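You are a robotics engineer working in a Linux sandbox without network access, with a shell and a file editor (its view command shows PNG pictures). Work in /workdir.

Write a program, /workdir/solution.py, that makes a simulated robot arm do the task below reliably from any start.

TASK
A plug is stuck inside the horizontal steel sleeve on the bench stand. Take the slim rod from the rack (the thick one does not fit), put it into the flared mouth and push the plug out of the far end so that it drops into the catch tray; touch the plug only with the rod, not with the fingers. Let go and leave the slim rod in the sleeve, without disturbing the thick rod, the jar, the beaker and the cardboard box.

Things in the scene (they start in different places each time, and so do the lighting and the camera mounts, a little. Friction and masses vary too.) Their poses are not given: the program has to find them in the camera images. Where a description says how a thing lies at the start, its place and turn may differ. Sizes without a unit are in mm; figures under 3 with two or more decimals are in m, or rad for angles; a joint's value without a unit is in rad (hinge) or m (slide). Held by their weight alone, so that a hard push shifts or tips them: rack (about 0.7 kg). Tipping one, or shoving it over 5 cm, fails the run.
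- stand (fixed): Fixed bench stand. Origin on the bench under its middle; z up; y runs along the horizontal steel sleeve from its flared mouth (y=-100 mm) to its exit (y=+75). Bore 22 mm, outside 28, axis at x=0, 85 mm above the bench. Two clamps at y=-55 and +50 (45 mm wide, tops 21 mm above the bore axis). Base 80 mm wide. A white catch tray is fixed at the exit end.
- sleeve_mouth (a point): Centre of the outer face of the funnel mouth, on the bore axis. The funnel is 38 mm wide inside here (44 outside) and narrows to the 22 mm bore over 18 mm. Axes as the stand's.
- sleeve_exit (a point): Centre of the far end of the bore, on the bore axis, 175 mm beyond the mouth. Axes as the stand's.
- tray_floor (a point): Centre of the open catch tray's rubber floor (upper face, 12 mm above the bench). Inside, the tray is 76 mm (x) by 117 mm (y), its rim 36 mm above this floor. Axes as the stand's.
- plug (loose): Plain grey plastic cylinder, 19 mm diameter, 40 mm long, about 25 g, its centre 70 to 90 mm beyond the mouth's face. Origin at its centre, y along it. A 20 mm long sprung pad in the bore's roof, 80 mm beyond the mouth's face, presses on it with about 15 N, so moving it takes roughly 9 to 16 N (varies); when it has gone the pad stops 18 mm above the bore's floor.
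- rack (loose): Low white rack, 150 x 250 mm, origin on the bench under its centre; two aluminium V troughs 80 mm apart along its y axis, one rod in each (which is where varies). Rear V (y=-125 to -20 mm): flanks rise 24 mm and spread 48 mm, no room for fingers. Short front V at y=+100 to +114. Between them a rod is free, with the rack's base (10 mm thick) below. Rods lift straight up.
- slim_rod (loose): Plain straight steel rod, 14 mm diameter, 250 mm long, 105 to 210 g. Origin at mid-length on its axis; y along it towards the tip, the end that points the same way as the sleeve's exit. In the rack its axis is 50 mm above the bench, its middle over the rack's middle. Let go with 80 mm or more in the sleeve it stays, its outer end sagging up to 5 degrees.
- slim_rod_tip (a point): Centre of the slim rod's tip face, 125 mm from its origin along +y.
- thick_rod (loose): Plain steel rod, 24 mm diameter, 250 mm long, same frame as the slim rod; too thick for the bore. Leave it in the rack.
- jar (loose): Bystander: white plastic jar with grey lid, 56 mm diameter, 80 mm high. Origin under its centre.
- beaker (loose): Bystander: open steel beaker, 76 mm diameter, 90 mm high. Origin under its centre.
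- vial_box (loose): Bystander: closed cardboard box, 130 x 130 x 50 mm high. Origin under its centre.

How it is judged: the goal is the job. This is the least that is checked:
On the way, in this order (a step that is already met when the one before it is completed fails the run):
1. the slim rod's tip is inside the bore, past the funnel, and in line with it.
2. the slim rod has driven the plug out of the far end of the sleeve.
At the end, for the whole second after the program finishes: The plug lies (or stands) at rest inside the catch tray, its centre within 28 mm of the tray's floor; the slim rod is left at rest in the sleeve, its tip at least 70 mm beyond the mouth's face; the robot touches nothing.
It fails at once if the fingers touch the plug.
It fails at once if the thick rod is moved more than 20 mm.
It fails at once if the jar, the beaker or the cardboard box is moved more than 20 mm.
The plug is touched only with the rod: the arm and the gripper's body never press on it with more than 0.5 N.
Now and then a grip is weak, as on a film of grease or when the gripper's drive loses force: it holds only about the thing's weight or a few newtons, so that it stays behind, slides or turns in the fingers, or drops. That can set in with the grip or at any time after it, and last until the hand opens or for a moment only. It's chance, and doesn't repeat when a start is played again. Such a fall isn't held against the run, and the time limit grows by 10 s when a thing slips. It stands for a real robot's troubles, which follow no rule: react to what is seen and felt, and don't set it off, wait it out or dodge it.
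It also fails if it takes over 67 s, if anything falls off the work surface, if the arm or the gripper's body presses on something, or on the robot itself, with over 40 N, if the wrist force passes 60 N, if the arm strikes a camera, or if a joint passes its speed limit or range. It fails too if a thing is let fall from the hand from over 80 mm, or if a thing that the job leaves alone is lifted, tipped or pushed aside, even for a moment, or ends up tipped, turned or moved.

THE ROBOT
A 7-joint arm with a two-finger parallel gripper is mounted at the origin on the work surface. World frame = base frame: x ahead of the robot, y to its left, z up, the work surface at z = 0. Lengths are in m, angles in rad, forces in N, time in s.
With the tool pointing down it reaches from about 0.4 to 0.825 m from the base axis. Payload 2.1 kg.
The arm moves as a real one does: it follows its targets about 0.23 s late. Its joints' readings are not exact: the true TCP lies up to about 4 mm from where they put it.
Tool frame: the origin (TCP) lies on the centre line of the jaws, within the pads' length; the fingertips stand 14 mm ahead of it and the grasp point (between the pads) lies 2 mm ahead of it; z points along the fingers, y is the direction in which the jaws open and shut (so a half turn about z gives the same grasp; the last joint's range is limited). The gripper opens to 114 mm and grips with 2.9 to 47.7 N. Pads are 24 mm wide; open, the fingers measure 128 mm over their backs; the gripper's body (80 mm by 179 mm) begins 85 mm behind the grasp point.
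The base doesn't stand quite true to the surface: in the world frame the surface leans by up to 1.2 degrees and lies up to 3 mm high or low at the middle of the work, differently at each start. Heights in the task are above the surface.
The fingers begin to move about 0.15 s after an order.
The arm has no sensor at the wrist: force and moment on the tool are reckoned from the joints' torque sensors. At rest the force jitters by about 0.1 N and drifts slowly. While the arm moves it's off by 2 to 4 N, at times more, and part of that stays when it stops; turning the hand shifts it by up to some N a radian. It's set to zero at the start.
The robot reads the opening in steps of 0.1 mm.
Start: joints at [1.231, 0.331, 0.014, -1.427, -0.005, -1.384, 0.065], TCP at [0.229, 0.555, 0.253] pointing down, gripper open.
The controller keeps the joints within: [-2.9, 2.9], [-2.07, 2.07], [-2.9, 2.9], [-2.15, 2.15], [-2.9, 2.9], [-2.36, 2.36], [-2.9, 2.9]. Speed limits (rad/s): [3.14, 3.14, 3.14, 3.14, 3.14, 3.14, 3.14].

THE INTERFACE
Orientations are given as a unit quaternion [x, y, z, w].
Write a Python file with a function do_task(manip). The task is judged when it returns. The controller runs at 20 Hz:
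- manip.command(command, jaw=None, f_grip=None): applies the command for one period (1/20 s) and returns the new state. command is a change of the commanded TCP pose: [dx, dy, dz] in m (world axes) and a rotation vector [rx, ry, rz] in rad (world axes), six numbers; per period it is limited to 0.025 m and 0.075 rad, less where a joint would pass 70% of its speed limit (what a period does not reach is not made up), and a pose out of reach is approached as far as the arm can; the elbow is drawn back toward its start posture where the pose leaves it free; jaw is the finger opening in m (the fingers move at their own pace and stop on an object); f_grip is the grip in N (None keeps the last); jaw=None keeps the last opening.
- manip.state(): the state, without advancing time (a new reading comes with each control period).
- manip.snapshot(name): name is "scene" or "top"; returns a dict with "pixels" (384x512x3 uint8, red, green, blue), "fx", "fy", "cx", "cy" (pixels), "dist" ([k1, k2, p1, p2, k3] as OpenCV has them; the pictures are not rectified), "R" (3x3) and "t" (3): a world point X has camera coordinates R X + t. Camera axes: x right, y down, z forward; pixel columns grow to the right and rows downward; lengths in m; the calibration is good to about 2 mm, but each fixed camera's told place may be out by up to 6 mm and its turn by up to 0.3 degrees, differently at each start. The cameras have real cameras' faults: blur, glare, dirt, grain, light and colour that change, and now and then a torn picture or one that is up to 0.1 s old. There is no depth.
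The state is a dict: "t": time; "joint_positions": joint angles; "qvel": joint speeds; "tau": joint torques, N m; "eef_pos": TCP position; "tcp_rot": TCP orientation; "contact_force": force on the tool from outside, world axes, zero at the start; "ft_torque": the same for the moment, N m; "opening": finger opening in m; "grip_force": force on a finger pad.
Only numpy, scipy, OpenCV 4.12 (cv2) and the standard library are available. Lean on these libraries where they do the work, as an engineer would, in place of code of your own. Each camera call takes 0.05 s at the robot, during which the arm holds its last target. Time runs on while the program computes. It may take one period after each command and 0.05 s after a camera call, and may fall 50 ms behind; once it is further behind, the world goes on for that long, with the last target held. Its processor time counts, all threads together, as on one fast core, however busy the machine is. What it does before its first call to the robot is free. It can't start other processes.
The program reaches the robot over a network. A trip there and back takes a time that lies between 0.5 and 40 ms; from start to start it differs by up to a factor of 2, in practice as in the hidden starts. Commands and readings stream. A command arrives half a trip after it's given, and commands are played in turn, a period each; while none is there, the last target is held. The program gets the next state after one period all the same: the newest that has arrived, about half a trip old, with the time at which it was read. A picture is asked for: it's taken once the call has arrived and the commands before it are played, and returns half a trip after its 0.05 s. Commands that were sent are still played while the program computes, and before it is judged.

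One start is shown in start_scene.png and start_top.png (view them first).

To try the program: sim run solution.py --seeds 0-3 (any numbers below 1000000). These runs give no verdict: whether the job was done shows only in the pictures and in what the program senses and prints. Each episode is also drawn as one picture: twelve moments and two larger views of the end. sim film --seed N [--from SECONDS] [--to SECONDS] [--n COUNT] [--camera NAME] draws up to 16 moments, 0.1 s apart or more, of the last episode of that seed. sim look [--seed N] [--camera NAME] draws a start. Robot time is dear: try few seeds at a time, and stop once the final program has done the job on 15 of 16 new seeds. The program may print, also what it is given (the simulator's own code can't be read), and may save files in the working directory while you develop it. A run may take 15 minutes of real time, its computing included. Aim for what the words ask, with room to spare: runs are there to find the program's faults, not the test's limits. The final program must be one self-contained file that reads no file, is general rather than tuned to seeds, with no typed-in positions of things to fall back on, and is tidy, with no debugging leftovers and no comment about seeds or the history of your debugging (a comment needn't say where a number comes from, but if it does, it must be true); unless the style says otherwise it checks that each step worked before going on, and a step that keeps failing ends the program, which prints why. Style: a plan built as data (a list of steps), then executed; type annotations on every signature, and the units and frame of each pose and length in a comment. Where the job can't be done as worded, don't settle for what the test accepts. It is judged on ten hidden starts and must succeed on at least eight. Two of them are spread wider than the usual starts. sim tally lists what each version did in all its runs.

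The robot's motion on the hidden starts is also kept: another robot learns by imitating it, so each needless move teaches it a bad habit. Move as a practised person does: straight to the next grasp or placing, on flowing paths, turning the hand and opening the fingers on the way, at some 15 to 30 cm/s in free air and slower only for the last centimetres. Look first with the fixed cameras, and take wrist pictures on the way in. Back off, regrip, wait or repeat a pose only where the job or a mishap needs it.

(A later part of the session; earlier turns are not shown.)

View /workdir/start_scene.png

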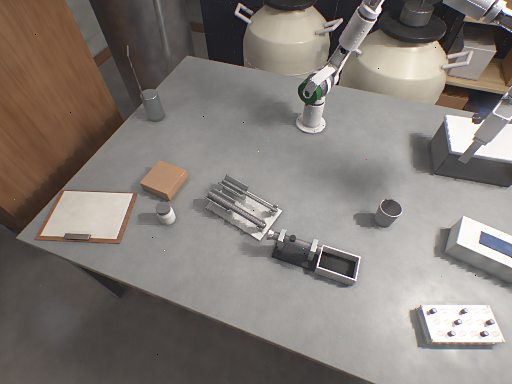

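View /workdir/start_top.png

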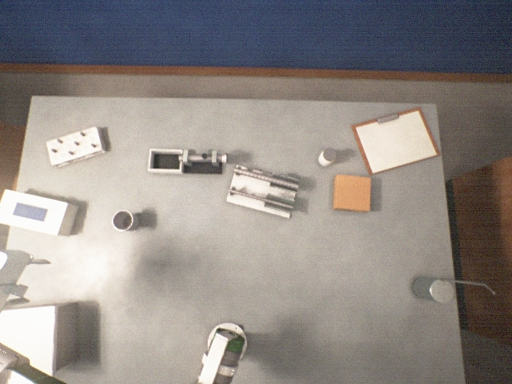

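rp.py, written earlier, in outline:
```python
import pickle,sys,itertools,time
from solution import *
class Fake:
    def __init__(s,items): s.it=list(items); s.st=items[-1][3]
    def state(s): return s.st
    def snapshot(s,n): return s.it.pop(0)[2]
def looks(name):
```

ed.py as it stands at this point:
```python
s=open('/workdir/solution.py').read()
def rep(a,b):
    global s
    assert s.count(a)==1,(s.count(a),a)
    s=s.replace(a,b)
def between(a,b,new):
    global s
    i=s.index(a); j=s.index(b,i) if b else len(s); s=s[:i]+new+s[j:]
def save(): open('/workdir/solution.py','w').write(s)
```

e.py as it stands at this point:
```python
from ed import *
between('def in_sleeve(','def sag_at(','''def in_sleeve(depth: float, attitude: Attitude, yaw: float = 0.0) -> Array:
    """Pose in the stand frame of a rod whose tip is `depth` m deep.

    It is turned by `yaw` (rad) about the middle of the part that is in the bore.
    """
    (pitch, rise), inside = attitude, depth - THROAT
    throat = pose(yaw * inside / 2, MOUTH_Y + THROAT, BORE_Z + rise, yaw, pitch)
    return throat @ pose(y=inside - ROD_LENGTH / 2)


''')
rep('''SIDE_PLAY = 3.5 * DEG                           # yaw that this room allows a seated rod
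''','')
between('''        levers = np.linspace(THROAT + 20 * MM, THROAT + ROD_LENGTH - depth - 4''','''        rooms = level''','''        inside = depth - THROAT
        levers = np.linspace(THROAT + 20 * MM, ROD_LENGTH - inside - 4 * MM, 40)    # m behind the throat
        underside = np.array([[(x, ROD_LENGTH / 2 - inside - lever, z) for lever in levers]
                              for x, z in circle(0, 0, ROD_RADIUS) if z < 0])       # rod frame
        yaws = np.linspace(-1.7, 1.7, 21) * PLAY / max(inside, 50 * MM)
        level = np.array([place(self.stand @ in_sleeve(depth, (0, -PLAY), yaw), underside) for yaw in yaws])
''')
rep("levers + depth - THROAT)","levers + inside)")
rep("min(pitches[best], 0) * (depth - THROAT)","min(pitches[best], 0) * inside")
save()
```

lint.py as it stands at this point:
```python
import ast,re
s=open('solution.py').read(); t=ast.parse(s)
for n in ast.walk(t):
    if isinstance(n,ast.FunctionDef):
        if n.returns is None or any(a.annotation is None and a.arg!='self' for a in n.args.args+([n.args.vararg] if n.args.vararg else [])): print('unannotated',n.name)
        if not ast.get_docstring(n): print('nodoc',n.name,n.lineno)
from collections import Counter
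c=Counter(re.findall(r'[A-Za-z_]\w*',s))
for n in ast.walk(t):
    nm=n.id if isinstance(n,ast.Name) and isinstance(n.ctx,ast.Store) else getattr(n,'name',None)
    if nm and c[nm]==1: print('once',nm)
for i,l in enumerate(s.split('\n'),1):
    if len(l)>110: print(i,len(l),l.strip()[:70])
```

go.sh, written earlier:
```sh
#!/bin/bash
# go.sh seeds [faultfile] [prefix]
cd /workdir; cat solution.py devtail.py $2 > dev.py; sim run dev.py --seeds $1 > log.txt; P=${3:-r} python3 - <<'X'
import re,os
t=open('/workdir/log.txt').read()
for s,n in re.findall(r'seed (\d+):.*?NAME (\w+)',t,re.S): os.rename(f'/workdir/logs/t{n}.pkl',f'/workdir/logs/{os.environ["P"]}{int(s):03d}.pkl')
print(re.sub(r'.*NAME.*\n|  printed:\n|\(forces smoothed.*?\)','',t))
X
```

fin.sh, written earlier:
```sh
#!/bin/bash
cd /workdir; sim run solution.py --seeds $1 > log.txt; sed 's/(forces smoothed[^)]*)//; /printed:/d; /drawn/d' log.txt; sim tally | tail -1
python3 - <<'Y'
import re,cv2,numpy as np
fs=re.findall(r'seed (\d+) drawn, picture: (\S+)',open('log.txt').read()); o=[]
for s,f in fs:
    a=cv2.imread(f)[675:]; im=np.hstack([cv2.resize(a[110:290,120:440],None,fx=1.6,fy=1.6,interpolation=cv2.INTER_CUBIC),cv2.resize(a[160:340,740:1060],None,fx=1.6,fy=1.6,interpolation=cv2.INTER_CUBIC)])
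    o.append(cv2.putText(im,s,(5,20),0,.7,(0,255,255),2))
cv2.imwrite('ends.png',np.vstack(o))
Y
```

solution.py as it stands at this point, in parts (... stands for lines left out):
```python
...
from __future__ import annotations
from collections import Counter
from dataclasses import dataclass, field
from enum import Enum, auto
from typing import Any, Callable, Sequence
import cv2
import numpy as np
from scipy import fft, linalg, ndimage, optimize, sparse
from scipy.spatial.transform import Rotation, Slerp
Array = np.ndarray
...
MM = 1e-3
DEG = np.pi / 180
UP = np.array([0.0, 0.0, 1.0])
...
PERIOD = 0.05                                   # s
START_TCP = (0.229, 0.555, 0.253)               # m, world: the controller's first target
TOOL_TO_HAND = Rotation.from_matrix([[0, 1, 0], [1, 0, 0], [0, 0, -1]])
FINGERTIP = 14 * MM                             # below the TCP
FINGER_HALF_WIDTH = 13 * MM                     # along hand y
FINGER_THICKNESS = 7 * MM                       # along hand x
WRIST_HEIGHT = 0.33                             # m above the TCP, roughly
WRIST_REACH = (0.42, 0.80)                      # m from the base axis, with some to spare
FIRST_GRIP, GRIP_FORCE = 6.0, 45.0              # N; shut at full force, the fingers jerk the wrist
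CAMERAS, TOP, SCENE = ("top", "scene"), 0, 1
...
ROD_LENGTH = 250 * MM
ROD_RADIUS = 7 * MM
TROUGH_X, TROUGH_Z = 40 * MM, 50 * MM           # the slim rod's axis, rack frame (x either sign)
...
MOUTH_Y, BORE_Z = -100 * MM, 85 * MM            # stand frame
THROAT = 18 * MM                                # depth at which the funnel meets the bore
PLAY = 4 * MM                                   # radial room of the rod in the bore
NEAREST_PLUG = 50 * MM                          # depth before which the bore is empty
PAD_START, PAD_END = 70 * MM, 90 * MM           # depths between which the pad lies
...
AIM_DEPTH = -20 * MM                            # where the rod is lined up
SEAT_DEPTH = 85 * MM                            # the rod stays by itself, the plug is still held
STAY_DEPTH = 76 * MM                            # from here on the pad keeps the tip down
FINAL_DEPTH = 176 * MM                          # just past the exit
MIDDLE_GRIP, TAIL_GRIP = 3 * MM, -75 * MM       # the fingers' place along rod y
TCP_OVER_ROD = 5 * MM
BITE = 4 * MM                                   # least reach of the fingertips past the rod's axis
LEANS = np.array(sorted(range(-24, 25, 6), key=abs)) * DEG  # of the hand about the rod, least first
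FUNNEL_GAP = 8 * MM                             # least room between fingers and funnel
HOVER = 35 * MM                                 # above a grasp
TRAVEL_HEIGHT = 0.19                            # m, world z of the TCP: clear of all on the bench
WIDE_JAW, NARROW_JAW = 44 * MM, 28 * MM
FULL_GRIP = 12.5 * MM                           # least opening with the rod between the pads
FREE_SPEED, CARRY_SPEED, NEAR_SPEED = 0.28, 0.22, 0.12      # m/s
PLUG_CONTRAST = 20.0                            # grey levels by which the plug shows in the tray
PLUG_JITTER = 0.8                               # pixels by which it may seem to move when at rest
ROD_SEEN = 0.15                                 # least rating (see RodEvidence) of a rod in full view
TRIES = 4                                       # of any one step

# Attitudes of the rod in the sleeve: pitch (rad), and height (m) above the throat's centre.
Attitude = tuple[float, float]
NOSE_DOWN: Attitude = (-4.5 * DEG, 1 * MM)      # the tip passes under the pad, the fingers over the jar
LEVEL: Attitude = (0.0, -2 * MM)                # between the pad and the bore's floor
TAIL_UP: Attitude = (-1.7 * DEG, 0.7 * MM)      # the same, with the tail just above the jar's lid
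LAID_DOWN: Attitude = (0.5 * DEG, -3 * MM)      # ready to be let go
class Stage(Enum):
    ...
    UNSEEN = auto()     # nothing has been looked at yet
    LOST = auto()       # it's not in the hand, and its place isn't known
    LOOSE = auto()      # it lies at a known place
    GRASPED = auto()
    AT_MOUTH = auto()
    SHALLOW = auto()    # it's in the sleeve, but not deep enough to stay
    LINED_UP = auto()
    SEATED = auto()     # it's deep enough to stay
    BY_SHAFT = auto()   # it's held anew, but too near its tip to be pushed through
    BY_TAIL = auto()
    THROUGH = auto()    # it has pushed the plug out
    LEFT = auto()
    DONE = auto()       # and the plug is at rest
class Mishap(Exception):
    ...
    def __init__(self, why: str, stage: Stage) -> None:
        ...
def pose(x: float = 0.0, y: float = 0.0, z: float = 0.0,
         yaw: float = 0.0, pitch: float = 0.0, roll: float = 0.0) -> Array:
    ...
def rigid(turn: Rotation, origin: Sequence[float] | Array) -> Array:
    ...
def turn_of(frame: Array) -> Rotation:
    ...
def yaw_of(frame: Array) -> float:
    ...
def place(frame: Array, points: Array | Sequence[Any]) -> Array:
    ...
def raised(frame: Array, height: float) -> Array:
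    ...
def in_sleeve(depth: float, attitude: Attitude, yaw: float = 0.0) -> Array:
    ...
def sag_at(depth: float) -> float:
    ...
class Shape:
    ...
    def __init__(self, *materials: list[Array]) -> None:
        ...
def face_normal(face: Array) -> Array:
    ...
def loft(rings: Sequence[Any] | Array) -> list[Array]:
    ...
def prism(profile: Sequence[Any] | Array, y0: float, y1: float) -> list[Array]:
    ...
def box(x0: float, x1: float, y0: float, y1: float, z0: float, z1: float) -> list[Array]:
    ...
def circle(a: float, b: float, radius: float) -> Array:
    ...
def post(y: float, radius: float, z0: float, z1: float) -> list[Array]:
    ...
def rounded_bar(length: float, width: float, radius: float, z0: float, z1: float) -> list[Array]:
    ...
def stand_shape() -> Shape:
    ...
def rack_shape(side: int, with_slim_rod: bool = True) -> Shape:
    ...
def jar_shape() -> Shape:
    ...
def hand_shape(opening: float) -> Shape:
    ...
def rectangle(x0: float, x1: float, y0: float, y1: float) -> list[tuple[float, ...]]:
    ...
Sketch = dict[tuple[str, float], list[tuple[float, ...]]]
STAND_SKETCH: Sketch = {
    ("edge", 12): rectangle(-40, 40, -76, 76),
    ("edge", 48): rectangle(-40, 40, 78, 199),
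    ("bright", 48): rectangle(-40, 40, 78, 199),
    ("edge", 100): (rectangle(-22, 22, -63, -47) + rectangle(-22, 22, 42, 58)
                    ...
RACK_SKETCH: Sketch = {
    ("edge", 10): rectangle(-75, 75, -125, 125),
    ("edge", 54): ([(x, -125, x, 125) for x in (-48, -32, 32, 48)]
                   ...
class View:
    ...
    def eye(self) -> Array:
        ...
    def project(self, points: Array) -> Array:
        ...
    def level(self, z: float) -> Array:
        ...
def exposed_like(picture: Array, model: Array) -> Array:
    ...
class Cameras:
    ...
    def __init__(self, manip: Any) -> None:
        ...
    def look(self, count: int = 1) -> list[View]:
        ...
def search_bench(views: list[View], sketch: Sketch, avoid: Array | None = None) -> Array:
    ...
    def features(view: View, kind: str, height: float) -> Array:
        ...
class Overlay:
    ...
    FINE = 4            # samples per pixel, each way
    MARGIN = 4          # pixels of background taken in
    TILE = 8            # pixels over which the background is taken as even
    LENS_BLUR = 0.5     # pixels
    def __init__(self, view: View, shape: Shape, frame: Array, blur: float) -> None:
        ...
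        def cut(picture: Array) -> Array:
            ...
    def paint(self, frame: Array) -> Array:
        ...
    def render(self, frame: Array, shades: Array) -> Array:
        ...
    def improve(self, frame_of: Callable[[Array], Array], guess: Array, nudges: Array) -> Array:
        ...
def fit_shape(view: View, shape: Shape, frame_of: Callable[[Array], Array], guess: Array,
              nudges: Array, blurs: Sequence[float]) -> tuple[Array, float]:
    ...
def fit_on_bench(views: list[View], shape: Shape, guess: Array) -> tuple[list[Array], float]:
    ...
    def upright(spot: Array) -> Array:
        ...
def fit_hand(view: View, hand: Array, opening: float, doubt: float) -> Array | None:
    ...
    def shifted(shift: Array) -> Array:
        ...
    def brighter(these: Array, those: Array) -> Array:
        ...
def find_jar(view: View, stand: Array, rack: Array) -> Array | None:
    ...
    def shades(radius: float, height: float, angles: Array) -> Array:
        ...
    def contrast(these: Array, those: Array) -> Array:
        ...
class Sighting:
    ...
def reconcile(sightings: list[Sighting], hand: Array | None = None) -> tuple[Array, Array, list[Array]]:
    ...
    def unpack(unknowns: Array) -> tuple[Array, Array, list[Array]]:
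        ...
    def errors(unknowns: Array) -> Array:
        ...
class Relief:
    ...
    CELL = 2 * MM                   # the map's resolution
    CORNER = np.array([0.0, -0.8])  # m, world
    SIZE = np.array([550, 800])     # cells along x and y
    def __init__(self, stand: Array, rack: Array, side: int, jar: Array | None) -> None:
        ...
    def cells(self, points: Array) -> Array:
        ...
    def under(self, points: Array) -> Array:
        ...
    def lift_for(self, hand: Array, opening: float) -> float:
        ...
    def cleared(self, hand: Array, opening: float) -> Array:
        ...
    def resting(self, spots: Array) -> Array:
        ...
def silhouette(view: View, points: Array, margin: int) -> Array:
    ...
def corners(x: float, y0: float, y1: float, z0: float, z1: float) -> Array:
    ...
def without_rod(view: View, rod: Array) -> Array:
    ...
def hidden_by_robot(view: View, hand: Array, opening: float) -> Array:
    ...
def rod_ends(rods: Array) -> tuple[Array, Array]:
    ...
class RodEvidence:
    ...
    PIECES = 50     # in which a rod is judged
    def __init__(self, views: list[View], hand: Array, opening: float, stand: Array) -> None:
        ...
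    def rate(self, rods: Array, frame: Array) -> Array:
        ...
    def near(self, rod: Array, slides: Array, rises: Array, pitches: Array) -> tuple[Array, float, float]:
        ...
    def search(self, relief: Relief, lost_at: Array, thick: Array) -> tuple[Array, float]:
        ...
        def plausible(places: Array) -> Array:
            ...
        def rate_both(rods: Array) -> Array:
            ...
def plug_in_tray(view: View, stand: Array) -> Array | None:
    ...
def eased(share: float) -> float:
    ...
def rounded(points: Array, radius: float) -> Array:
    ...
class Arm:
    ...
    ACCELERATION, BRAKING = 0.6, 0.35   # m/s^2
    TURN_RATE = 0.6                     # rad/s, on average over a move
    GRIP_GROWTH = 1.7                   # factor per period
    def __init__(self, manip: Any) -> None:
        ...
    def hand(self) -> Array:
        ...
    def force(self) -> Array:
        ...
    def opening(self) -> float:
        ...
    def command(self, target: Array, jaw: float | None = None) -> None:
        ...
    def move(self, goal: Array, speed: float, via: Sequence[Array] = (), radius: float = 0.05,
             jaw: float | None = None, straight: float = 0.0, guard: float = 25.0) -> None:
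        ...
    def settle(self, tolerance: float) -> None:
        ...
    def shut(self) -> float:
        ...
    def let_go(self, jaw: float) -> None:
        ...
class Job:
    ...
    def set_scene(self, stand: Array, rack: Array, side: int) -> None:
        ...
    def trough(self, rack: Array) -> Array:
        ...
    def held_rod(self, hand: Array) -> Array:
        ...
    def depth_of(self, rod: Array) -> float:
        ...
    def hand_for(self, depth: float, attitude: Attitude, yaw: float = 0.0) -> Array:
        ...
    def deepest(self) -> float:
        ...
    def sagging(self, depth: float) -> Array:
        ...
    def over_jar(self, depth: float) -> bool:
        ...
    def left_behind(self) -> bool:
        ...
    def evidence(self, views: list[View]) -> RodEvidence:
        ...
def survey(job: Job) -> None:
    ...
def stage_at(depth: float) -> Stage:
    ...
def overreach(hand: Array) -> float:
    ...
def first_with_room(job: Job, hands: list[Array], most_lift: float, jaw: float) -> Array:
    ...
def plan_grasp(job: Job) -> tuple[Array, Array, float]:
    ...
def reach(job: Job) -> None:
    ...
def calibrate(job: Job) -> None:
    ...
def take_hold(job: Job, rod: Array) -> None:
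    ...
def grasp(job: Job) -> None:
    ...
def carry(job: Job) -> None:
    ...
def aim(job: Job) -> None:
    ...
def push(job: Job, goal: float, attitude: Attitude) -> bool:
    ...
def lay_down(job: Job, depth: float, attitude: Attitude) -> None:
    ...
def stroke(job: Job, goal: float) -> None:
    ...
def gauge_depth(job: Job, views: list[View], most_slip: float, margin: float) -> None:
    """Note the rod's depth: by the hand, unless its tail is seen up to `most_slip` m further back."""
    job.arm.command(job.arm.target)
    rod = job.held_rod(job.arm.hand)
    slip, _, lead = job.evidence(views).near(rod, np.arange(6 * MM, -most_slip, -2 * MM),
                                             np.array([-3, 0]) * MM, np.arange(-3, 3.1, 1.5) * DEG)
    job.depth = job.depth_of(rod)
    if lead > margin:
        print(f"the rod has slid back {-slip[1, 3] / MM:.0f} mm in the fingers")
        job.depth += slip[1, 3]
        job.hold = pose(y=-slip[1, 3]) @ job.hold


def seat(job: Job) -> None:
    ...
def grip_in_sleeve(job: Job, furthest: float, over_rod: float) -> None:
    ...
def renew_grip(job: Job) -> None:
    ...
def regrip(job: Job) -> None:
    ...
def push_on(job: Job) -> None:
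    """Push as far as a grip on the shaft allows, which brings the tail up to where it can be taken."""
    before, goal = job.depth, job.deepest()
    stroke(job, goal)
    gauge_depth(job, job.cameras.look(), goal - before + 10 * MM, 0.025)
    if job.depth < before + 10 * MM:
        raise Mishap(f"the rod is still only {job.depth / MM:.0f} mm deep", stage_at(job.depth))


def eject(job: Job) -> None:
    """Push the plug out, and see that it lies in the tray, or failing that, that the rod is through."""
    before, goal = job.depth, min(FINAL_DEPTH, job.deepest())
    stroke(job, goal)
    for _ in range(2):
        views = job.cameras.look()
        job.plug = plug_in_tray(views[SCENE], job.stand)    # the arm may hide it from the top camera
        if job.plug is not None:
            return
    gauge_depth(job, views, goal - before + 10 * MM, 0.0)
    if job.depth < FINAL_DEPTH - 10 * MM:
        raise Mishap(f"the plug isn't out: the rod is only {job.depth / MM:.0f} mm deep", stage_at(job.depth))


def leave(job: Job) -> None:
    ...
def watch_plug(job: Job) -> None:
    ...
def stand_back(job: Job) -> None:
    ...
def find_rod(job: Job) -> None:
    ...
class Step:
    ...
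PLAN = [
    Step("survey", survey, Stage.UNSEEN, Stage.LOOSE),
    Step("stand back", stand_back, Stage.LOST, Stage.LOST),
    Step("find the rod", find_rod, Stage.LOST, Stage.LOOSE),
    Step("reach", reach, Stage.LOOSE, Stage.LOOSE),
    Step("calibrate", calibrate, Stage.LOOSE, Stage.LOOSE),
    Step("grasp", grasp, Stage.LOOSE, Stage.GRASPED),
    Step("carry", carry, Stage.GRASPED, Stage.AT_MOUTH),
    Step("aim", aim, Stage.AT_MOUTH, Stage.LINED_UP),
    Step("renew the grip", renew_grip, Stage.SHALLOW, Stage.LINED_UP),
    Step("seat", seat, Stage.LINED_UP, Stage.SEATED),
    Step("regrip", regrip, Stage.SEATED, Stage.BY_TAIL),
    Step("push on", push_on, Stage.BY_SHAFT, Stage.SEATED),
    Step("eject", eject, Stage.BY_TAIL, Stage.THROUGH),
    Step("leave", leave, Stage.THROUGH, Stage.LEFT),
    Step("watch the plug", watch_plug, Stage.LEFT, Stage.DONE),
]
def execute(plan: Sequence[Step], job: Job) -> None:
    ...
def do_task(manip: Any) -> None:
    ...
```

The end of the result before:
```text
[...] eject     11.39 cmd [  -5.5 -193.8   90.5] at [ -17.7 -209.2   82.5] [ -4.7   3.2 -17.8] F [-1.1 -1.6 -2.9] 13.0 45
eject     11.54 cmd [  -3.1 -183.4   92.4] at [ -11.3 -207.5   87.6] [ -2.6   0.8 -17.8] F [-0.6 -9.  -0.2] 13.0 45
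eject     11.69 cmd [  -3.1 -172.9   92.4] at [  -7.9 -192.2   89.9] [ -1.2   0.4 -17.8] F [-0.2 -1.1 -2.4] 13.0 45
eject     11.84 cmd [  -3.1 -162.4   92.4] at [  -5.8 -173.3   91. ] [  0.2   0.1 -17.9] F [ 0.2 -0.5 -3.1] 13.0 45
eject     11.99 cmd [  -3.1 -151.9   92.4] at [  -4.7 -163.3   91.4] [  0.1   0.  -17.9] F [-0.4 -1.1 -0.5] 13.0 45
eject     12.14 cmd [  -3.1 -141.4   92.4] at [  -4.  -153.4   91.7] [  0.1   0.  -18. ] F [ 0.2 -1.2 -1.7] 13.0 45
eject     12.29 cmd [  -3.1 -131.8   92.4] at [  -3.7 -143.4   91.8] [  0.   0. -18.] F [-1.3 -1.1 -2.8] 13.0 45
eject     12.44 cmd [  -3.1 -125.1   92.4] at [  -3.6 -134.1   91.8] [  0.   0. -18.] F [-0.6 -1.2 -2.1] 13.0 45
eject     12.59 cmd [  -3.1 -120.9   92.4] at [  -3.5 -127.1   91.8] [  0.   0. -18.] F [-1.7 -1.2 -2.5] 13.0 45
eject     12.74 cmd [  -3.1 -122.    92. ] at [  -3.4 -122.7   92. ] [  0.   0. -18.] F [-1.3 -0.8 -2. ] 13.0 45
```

```bash
cd /workdir && md5sum solution.py; ./fin.sh 120-123
```

View /workdir/ends.png

```text
8eb85a11d4b09a09a137c8ecc19c1979  solution.py
seed 120: ran (16.46 s, 0.79 s of it while the program computed)
  peaks : {'wrist_N': 6.38, 'joint_speed': 0.32}
    done
seed 121: ran (17.26 s, 0.99 s of it while the program computed)
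  peaks : {'wrist_N': 8.4, 'joint_speed': 0.31}
    done
seed 122: ran (17.08 s, 0.92 s of it while the program computed)
  peaks : {'wrist_N': 6.92, 'joint_speed': 0.33}
    done
seed 123: ran (16.84 s, 0.97 s of it while the program computed)
  peaks : {'wrist_N': 9.14, 'joint_speed': 0.27}
    done
4 run
version 36, solution.py as it stands: 4 runs, on seeds 120-123; peak wrist force 9 N, highest fall 30 mm, largest shift of a thing to be left alone 2 mm
```

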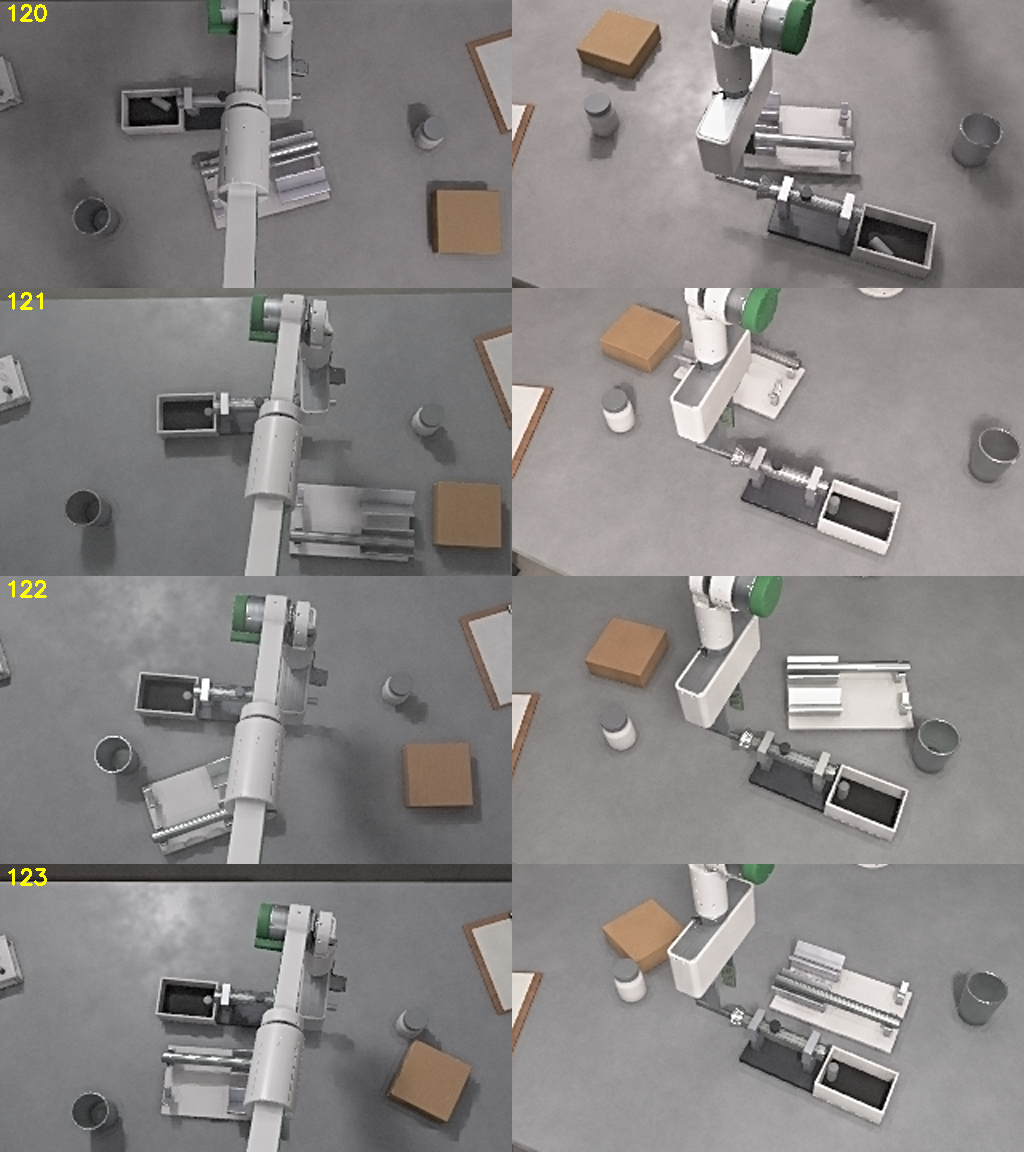

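```bash
cd /workdir && ./fin.sh 124-127
```

View /workdir/ends.png

```text
seed 124: ran (16.58 s, 0.96 s of it while the program computed)
  peaks : {'wrist_N': 10.14, 'joint_speed': 0.31}
    the plug can't be made out in the tray
    done
seed 125: ran (18.92 s, 0.96 s of it while the program computed)
  peaks : {'wrist_N': 9.82, 'joint_speed': 0.3}
    the rod has slid back 52 mm in the fingers
    done
seed 126: ran (16.69 s, 1.07 s of it while the program computed)
  peaks : {'wrist_N': 8.94, 'joint_speed': 0.27}
    done
seed 127: ran (17.11 s, 0.93 s of it while the program computed)
  peaks : {'wrist_N': 8.47, 'joint_speed': 0.31}
    done
4 run
version 36, solution.py as it stands: 8 runs, on seeds 120-127; peak wrist force 10 N, highest fall 31 mm, largest shift of a thing to be left alone 2 mm
```

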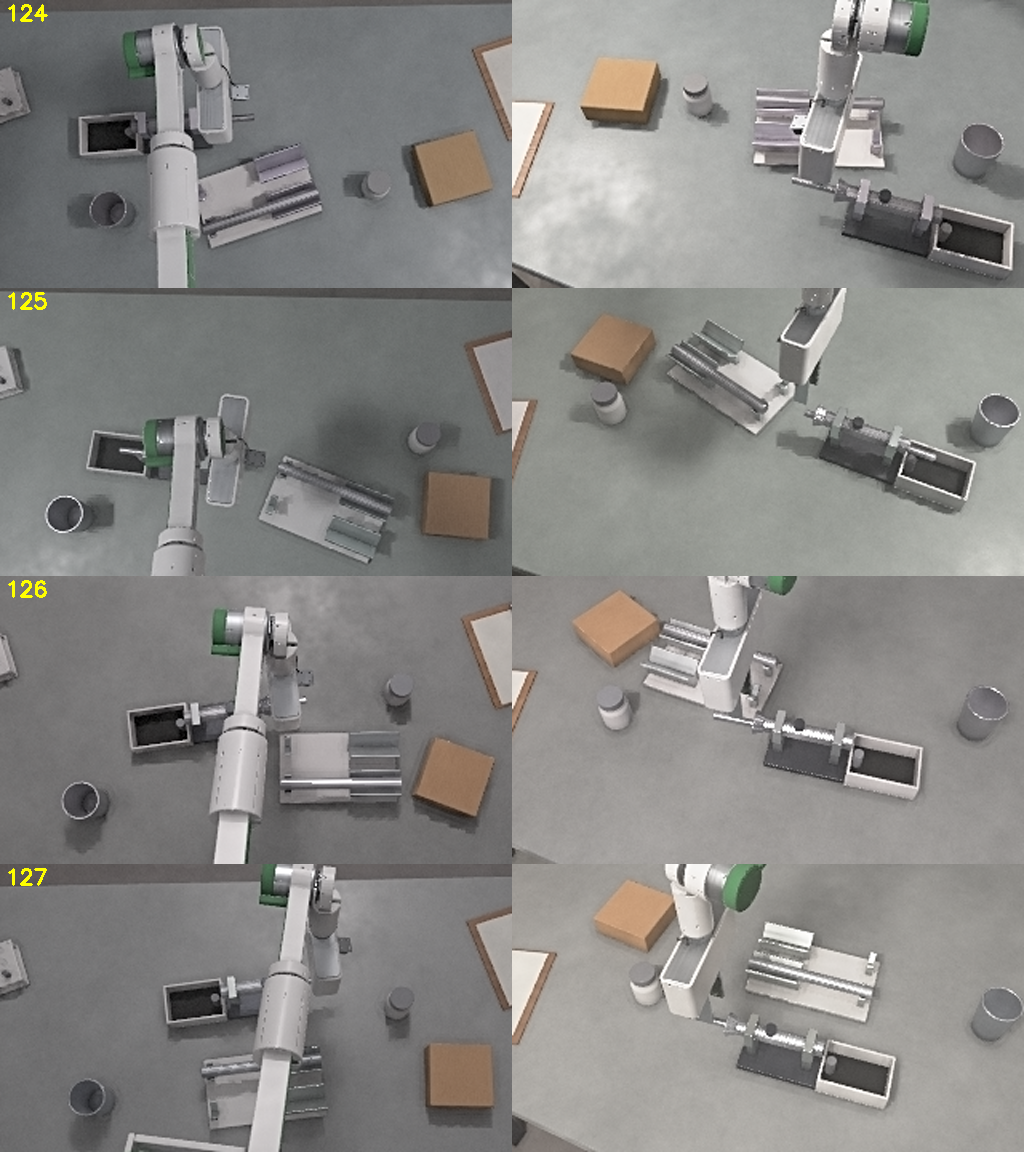

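```bash
cd /workdir && export OMP_NUM_THREADS=1 OPENBLAS_NUM_THREADS=1; ./go.sh 124,125; cat > t16.py <<'X'
from rp import *
import glob
np.set_printoptions(precision=2)
ims=[]
for n in sys.argv[1:]:
    for tag,V,arm,j in looks(n):
        if tag in('seat','push_on','eject'):
            ev=RodEvidence(V,arm.hand,arm.opening,j['stand']); rod=arm.hand@linalg.inv(j['hold'])
            sh,r,lead=ev.near(rod,np.arange(6*MM,-(.041 if tag=='seat' else .07 if tag=='push_on' else .1),-2*MM),np.array([-3,0])*MM,np.arange(-3,3.1,1.5)*DEG)
            v=V[1]; floor=np.all([silhouette(v, place(j['stand'], corners(33, 85, 192, z, z)), 0) for z in (17, 48)], 0); ch=v.grey-v.backdrop
            sp=cv2.GaussianBlur((ch-np.median(ch[floor]))*floor,(0,0),1.8).max()
            print(n,tag,'slide %.0f rating %.3f lead %.3f'%(sh[1,3]*1e3,r,lead),'best',ev.rate(np.zeros((1,5)),rod@sh).ravel(),'held',ev.rate(np.zeros((1,5)),rod).ravel(),'plug %.0f floor %.0f'%(sp,np.median(v.grey[floor])))
            if tag=='push_on' or (n=='r124' and tag=='eject'): ims.append(evimg(ev,place(j['stand'],(0,-.17 if tag=='push_on' else .03,.08)),[(rod,(0,255,0)),(rod@sh,(0,0,255))]))
cv2.imwrite('z.png',np.vstack(ims[:4]))
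X
python3 t16.py r125 r124 r100 k101 r118 r114 r105 r111 g019 h018 h023 r102 r103
```

View /workdir/z.png

```text
seed 124: ran (16.53 s, 0.91 s of it while the program computed)
  peaks : {'wrist_N': 10.09, 'joint_speed': 0.31}
    the plug can't be made out in the tray
    done
seed 125: ran (17.78 s, 0.72 s of it while the program computed)
  peaks : {'wrist_N': 9.18, 'joint_speed': 0.3}
    done
seed 124 drawn, picture: /workdir/pics/film_101_124.png
seed 125 drawn, picture: /workdir/pics/film_101_125.png
2 run

r125 seat slide 2 rating 0.039 lead 0.000 best [-0.05  0.09] held [-0.06  0.09] plug 1 floor 56
r125 push_on slide -68 rating 0.136 lead 0.023 best [0.02 0.11] held [0.01 0.08] plug 21 floor 55
r125 eject slide -24 rating 0.031 lead 0.025 best [0.02 0.01] held [0. 0.] plug 57 floor 55
r124 seat slide 0 rating 0.192 lead 0.000 best [0.03 0.16] held [0.02 0.15] plug 1 floor 64
r124 eject slide -6 rating 0.023 lead 0.000 best [0.   0.02] held [0.01 0.01] plug 18 floor 68
r100 seat slide 2 rating 0.116 lead 0.000 best [0.   0.11] held [-0.04  0.11] plug 5 floor 92
r100 push_on slide 2 rating 0.095 lead 0.000 best [0.02 0.08] held [0.02 0.08] plug 4 floor 95
r100 eject slide -18 rating 0.009 lead 0.008 best [-0.    0.01] held [0. 0.] plug 83 floor 91
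k101 seat slide -2 rating 0.151 lead 0.000 best [0.13 0.02] held [0.12 0.01] plug 0 floor 45
k101 push_on slide -2 rating 0.181 lead 0.000 best [0.11 0.07] held [0.12 0.06] plug 0 floor 44
k101 push_on slide -6 rating 0.049 lead 0.000 best [0.05 0.  ] held [0.03 0.  ] plug 4 floor 45
k101 eject slide -6 rating 0.021 lead 0.000 best [0.02 0.  ] held [0.01 0.  ] plug 52 floor 51
r118 seat slide 2 rating 0.123 lead 0.000 best [-0.01  0.13] held [-0.03  0.13] plug 3 floor 88
r118 eject slide -2 rating 0.098 lead 0.000 best [0.02 0.08] held [0.01 0.07] plug 125 floor 85
r114 seat slide 4 rating 0.000 lead 0.000 best [-0.01  0.01] held [-0.02  0.  ] plug 0 floor 61
r114 eject slide -14 rating 0.005 lead 0.004 best [0. 0.] held [0. 0.] plug 61 floor 55
r105 seat slide 4 rating 0.126 lead 0.000 best [0.08 0.04] held [0.07 0.03] plug 1 floor 52
r105 eject slide 0 rating 0.035 lead 0.000 best [0.03 0.  ] held [0.03 0.  ] plug 66 floor 46
r111 seat slide -2 rating 0.195 lead 0.000 best [0.1  0.09] held [ 0.11 -0.01] plug 0 floor 32
r111 eject slide 0 rating 0.022 lead 0.000 best [0.02 0.  ] held [0.01 0.  ] plug 66 floor 34
g019 seat slide -6 rating 0.173 lead 0.000 best [0.15 0.02] held [ 0.14 -0.02] plug 4 floor 30
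g019 eject slide -94 rating 0.213 lead 0.192 best [0.11 0.11] held [0. 0.] plug 6 floor 30
g019 eject slide -44 rating 0.026 lead 0.011 best [-0.03  0.06] held [0. 0.] plug 43 floor 32
h018 seat slide 6 rating -0.106 lead 0.000 best [-0.11  0.  ] held [-0.08 -0.17] plug 13 floor 39
h018 eject slide -20 rating 0.026 lead 0.009 best [0.02 0.  ] held [0.01 0.  ] plug 13 floor 38
h018 eject slide -68 rating 0.049 lead 0.044 best [-0.01  0.06] held [0. 0.] plug 88 floor 44
h023 seat slide -16 rating 0.191 lead 0.020 best [0.15 0.04] held [0.11 0.02] plug 1 floor 46
h023 seat slide 6 rating 0.145 lead 0.000 best [0.13 0.01] held [ 0.11 -0.01] plug 0 floor 46
h023 eject slide 0 rating 0.024 lead 0.000 best [0.02 0.  ] held [0.01 0.  ] plug 70 floor 45
r102 seat slide -4 rating 0.115 lead 0.000 best [0.04 0.07] held [0.04 0.06] plug 1 floor 32
r102 eject slide 0 rating 0.004 lead 0.000 best [0. 0.] held [-0.  0.] plug 58 floor 38
r103 seat slide 2 rating 0.376 lead 0.000 best [0.2  0.18] held [0.2  0.16] plug 3 floor 50
r103 eject slide -4 rating 0.067 lead 0.000 best [0.06 0.01] held [0.06 0.  ] plug 134 floor 55
```

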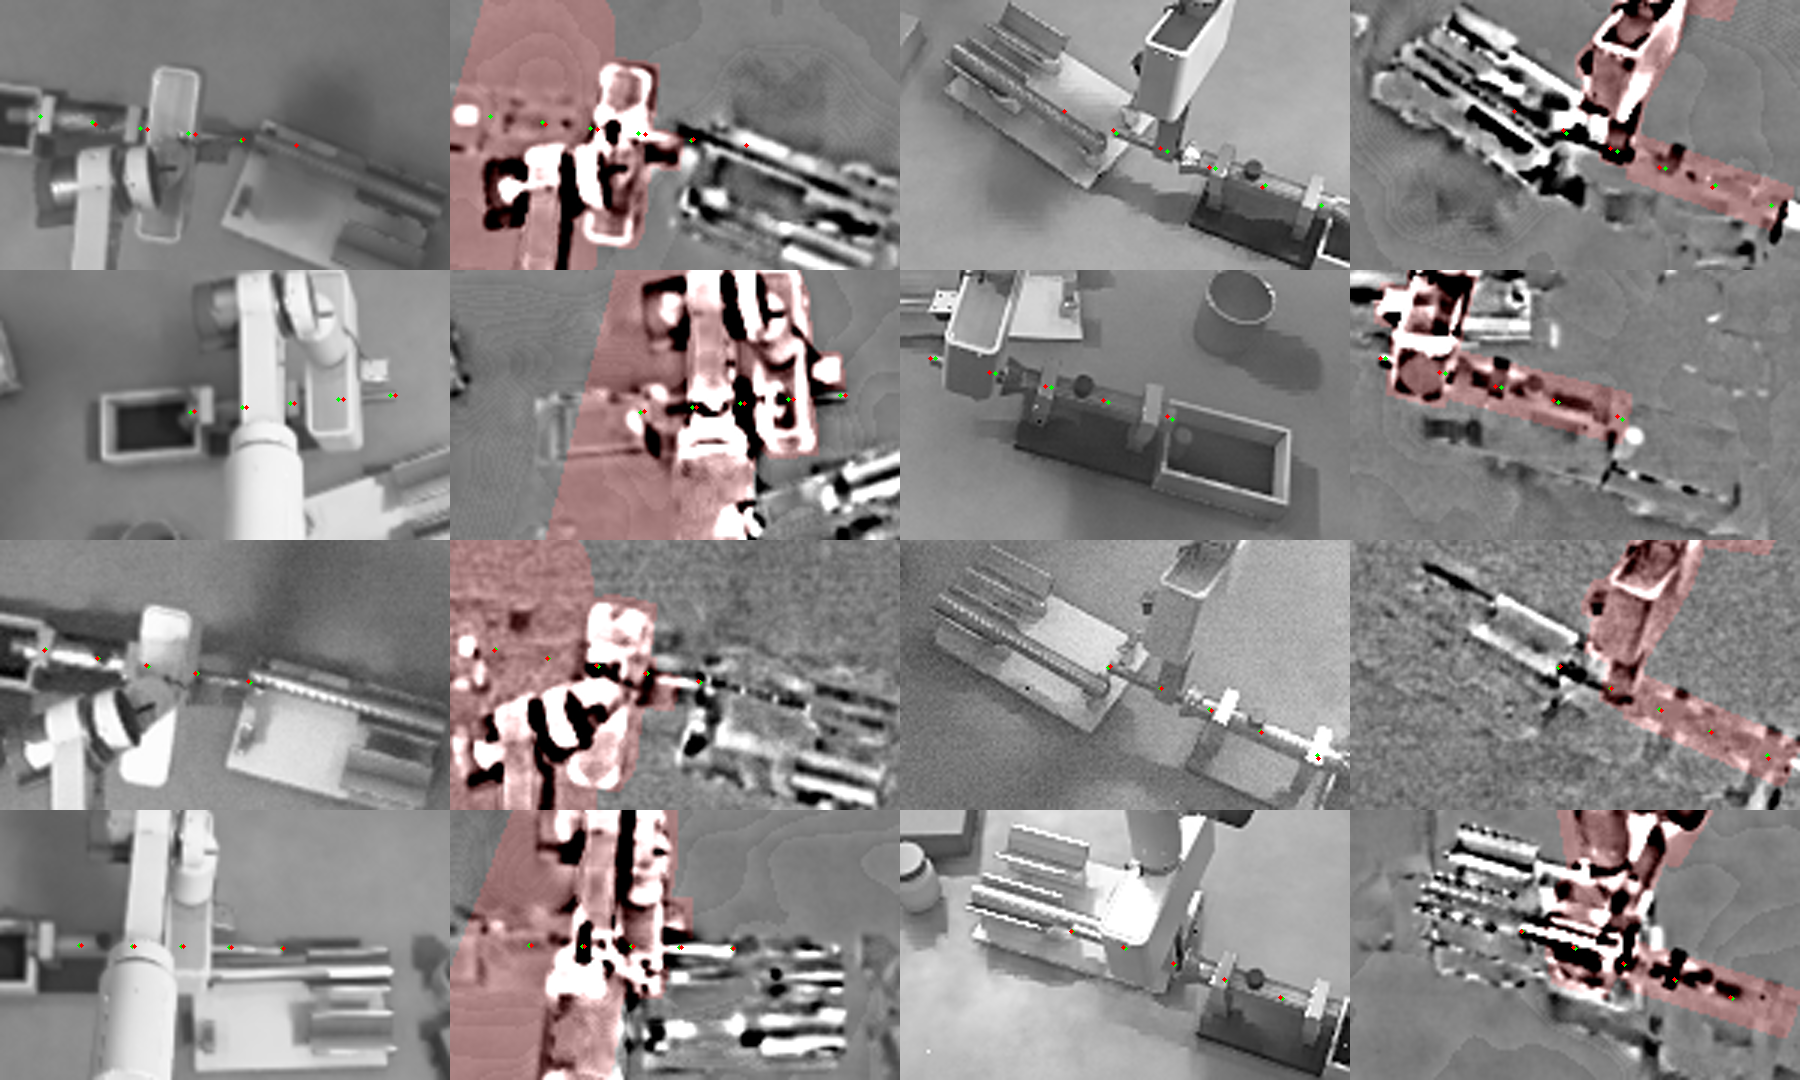

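```bash
cd /workdir && export OMP_NUM_THREADS=1 OPENBLAS_NUM_THREADS=1; cat > t17.py <<'X'
from rp import *
import glob,os
from multiprocessing import Pool
def one(n):
    o=[]
    try: L=list(looks(n))
    except Exception as e: return n+' -'
    for tag,V,arm,j in L:
        if tag in('aim','seat','push_on','eject','watch_plug'):
            v=V[1]; S=j['stand']
            floor=np.all([silhouette(v, place(S, corners(33, 85, 192, z, z)), 0) for z in (17, 48)], 0); ch=v.grey-v.backdrop
            a=cv2.GaussianBlur((ch-np.median(ch[floor]))*floor,(0,0),1.8).max()
            floor&=silhouette(v,place(S,corners(10,75,100,75,95)),2)==0
            c=(ch-np.median(ch[floor]))*floor; b=cv2.GaussianBlur(c,(0,0),1.8); d=b-cv2.GaussianBlur(c,(0,0),6)
            o.append('%s %.0f/%.0f/%.0f'%(tag[0],a,b.max(),d[floor].max()))
    return n+'  '+'  '.join(o)
N=[os.path.basename(f)[:-4] for f in sorted(glob.glob('logs/[a-r][0-9]*.pkl'))]
with Pool(4) as p: print(*p.map(one,N),sep='\n')
X
python3 t17.py
```

```text
a015  a 0/0/0  s 1/1/0  e 46/46/38
b016  a 1/1/0  s 1/1/1  e 30/6/5
b017  a 1/1/1  s 1/0/1  e 63/13/14
c000  a 4/4/4  s 4/4/4  e 61/9/10
c020  a 1/1/1  s 0/0/0  e 60/9/9
c022  a 0/0/0  s 0/1/0  e 54/22/20
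d018  a 12/12/9  s 13/13/9  e 13/13/9  e 56/51/41
d023  a 0/0/0  s 1/0/0  a 1/0/0  s 1/1/0  e 92/89/78
e021  a 0/0/0  s 1/0/0  e 28/10/9
g019  a 4/4/3  s 4/5/4  e 6/7/5  e 43/19/15
h018  a 12/12/9  s 13/13/9  e 13/13/9  e 88/18/14
h023  a 1/1/1  s 1/1/0  s 0/0/0  e 70/37/33
i001  a 9/6/5  s 10/7/6  e 65/28/25
i003  
i004  a 3/3/4  s 3/3/3  e 59/60/49
k101  a 0/0/0  s 0/0/0  p 0/0/0  p 4/0/0  e 52/52/41
r005  a 4/4/4  s 3/4/3  e 67/7/6
r006  a 10/9/8  s 11/11/9  e 83/10/10
r007  a 2/2/1  s 2/2/2  e 48/25/21
r008  a 0/0/0  s 0/0/0  e 74/33/29
r009  a 1/1/1  s 1/1/1  e 27/27/21
r010  a 2/2/1  s 2/2/2  e 81/37/33
r011  a 1/1/1  s 0/0/0  e 61/8/8
r012  a 1/1/1  s 2/2/2  e 39/31/24
r013  a 1/1/1  s 1/1/1  e 61/49/40
r014  a 3/3/3  s 6/6/5  e 62/27/24
r100  a 6/6/5  s 5/4/4  p 4/4/4  e 83/4/4  w 82/4/4
r101  a 1/1/0  s 0/0/0  e 71/18/17
r102  a 2/2/2  s 1/1/1  e 58/58/46
r103  a 0/0/0  s 3/3/3  e 134/23/22
r105  a 1/1/1  s 1/1/1  e 66/28/26  w 72/20/18  w 74/21/19
r111  a 0/0/0  s 0/0/0  e 66/66/53  w 47/47/38  w 48/48/39
r114  a 0/0/0  s 0/1/0  e 61/61/48  w 61/61/48
r118  a 4/5/3  s 3/3/2  e 125/15/14  w 121/19/17
r124  a 1/1/1  s 1/1/1  e 18/3/3  w 19/5/4
r125  a 1/1/1  s 1/1/1  p 21/1/1  e 57/2/2  w 57/2/2
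```

```bash
cd /workdir && export OMP_NUM_THREADS=1 OPENBLAS_NUM_THREADS=1; sed -i 's/floor&=silhouette(v,place(S,corners(10,75,100,75,95)),2)==0/floor\&=silhouette(v,place(S,[(x*MM,y*MM,z*MM) for x,z in circle(0,84,10) for y in(75,95)]),0)==0/' t17.py; python3 t17.py
```

```text
a015  a 0/0/0  s 1/1/0  e 46/46/39
b016  a 1/1/0  s 1/1/1  e 30/26/22
b017  a 1/1/1  s 1/1/1  e 63/59/53
c000  a 4/4/4  s 4/4/4  e 61/60/53
c020  a 1/1/1  s 0/0/0  e 60/56/48
c022  a 0/0/0  s 0/0/0  e 54/45/38
d018  a 12/12/9  s 13/13/10  e 13/13/10  e 56/55/44
d023  a 0/0/0  s 1/1/0  a 1/1/1  s 1/1/0  e 92/92/80
e021  a 0/0/0  s 1/1/0  e 28/22/18
g019  a 4/4/3  s 4/5/4  e 6/6/5  e 43/41/33
h018  a 12/12/9  s 13/13/10  e 13/13/10  e 88/72/60
h023  a 1/1/1  s 1/1/0  s 0/0/0  e 70/70/59
i001  a 9/7/6  s 10/9/8  e 65/65/56
i003  
i004  a 3/3/4  s 3/3/3  e 59/59/49
k101  a 0/0/0  s 0/0/0  p 0/0/0  p 4/0/1  e 52/52/41
r005  a 4/4/4  s 3/3/3  e 67/61/53
r006  a 10/10/8  s 11/11/9  e 83/71/63
r007  a 2/2/1  s 2/2/1  e 48/45/36
r008  a 0/0/0  s 0/0/0  e 74/67/53
r009  a 1/1/1  s 1/1/1  e 27/27/21
r010  a 2/2/1  s 2/2/2  e 81/80/69
r011  a 1/1/1  s 0/0/0  e 61/57/49
r012  a 1/1/1  s 2/2/2  e 39/39/31
r013  a 1/1/1  s 1/1/1  e 61/61/49
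r014  a 3/3/3  s 6/6/5  e 62/55/47
r100  a 6/6/5  s 5/5/4  p 4/4/4  e 83/74/65  w 82/73/64
r101  a 1/1/0  s 0/0/0  e 71/54/45
r102  a 2/2/2  s 1/1/1  e 58/58/46
r103  a 0/0/0  s 3/3/3  e 134/77/66
r105  a 1/1/1  s 1/1/1  e 66/65/56  w 72/63/53  w 74/66/55
r111  a 0/0/0  s 0/0/0  e 66/66/53  w 47/47/38  w 48/48/39
r114  a 0/0/0  s 0/0/0  e 61/61/48  w 61/61/48
r118  a 4/4/3  s 3/3/2  e 125/113/98  w 121/113/98
r124  a 1/1/1  s 1/1/1  e 18/14/13  w 19/17/15
r125  a 1/1/1  s 1/1/1  p 21/11/10  e 57/56/49  w 57/56/49
```

```bash
cd /workdir && export OMP_NUM_THREADS=1 OPENBLAS_NUM_THREADS=1; cat > e.py <<'X'
from ed import *
rep('''for z in (17, 48)], 0)
''','''for z in (17, 48)], 0)
    sticking_out = np.array([(x, y, z) for x, z in circle(0, 84, 10) for y in (75, 95)]) * MM   # stand frame
    floor &= silhouette(view, place(stand, sticking_out), 0) == 0
''')
rep("PLUG_CONTRAST = 20.0","PLUG_CONTRAST = 17.0")
rep('''    gauge_depth(job, job.cameras.look(), goal - before + 10 * MM, 0.025)
''','''    # The thick rod lies in line with the tail here and can pass for it, so only a plain slip counts.
    gauge_depth(job, job.cameras.look(), goal - before + 10 * MM, 0.08)
''')
rep("goal - before + 10 * MM, 0.0)\n","goal - before + 10 * MM, 0.025 * job.failures[\"eject\"])\n")
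rep('''    """Note the rod's depth: by the hand, unless its tail is seen up to `most_slip` m further back."""
''','''    """Note the rod's depth: by the hand, unless its tail is seen up to `most_slip` m further back.

    To be believed, that has to be rated `margin` higher (see `RodEvidence`) than no slip.
    """
''')
save()
X
python3 e.py; python3 lint.py | grep -v nodoc; md5sum solution.py; ./fin.sh 128-131
```

View /workdir/ends.png

```text
once do_task
once annotations
once numpy
8ce8466b8e0531e756c3af0aa86471f2  solution.py
seed 128: ran (17.32 s, 1.19 s of it while the program computed)
  peaks : {'wrist_N': 11.61, 'joint_speed': 0.22}
    done
seed 129: ran (16.04 s, 0.62 s of it while the program computed)
  peaks : {'wrist_N': 6.74, 'joint_speed': 0.25}
    done
seed 130: ran (16.69 s, 0.97 s of it while the program computed)
  peaks : {'wrist_N': 6.84, 'joint_speed': 0.33}
    done
seed 131: ran (16.42 s, 0.69 s of it while the program computed)
  peaks : {'wrist_N': 6.8, 'joint_speed': 0.25}
    done
4 run
version 37, solution.py as it stands: 4 runs, on seeds 128-131; peak wrist force 12 N, highest fall 34 mm, largest shift of a thing to be left alone 1 mm
```

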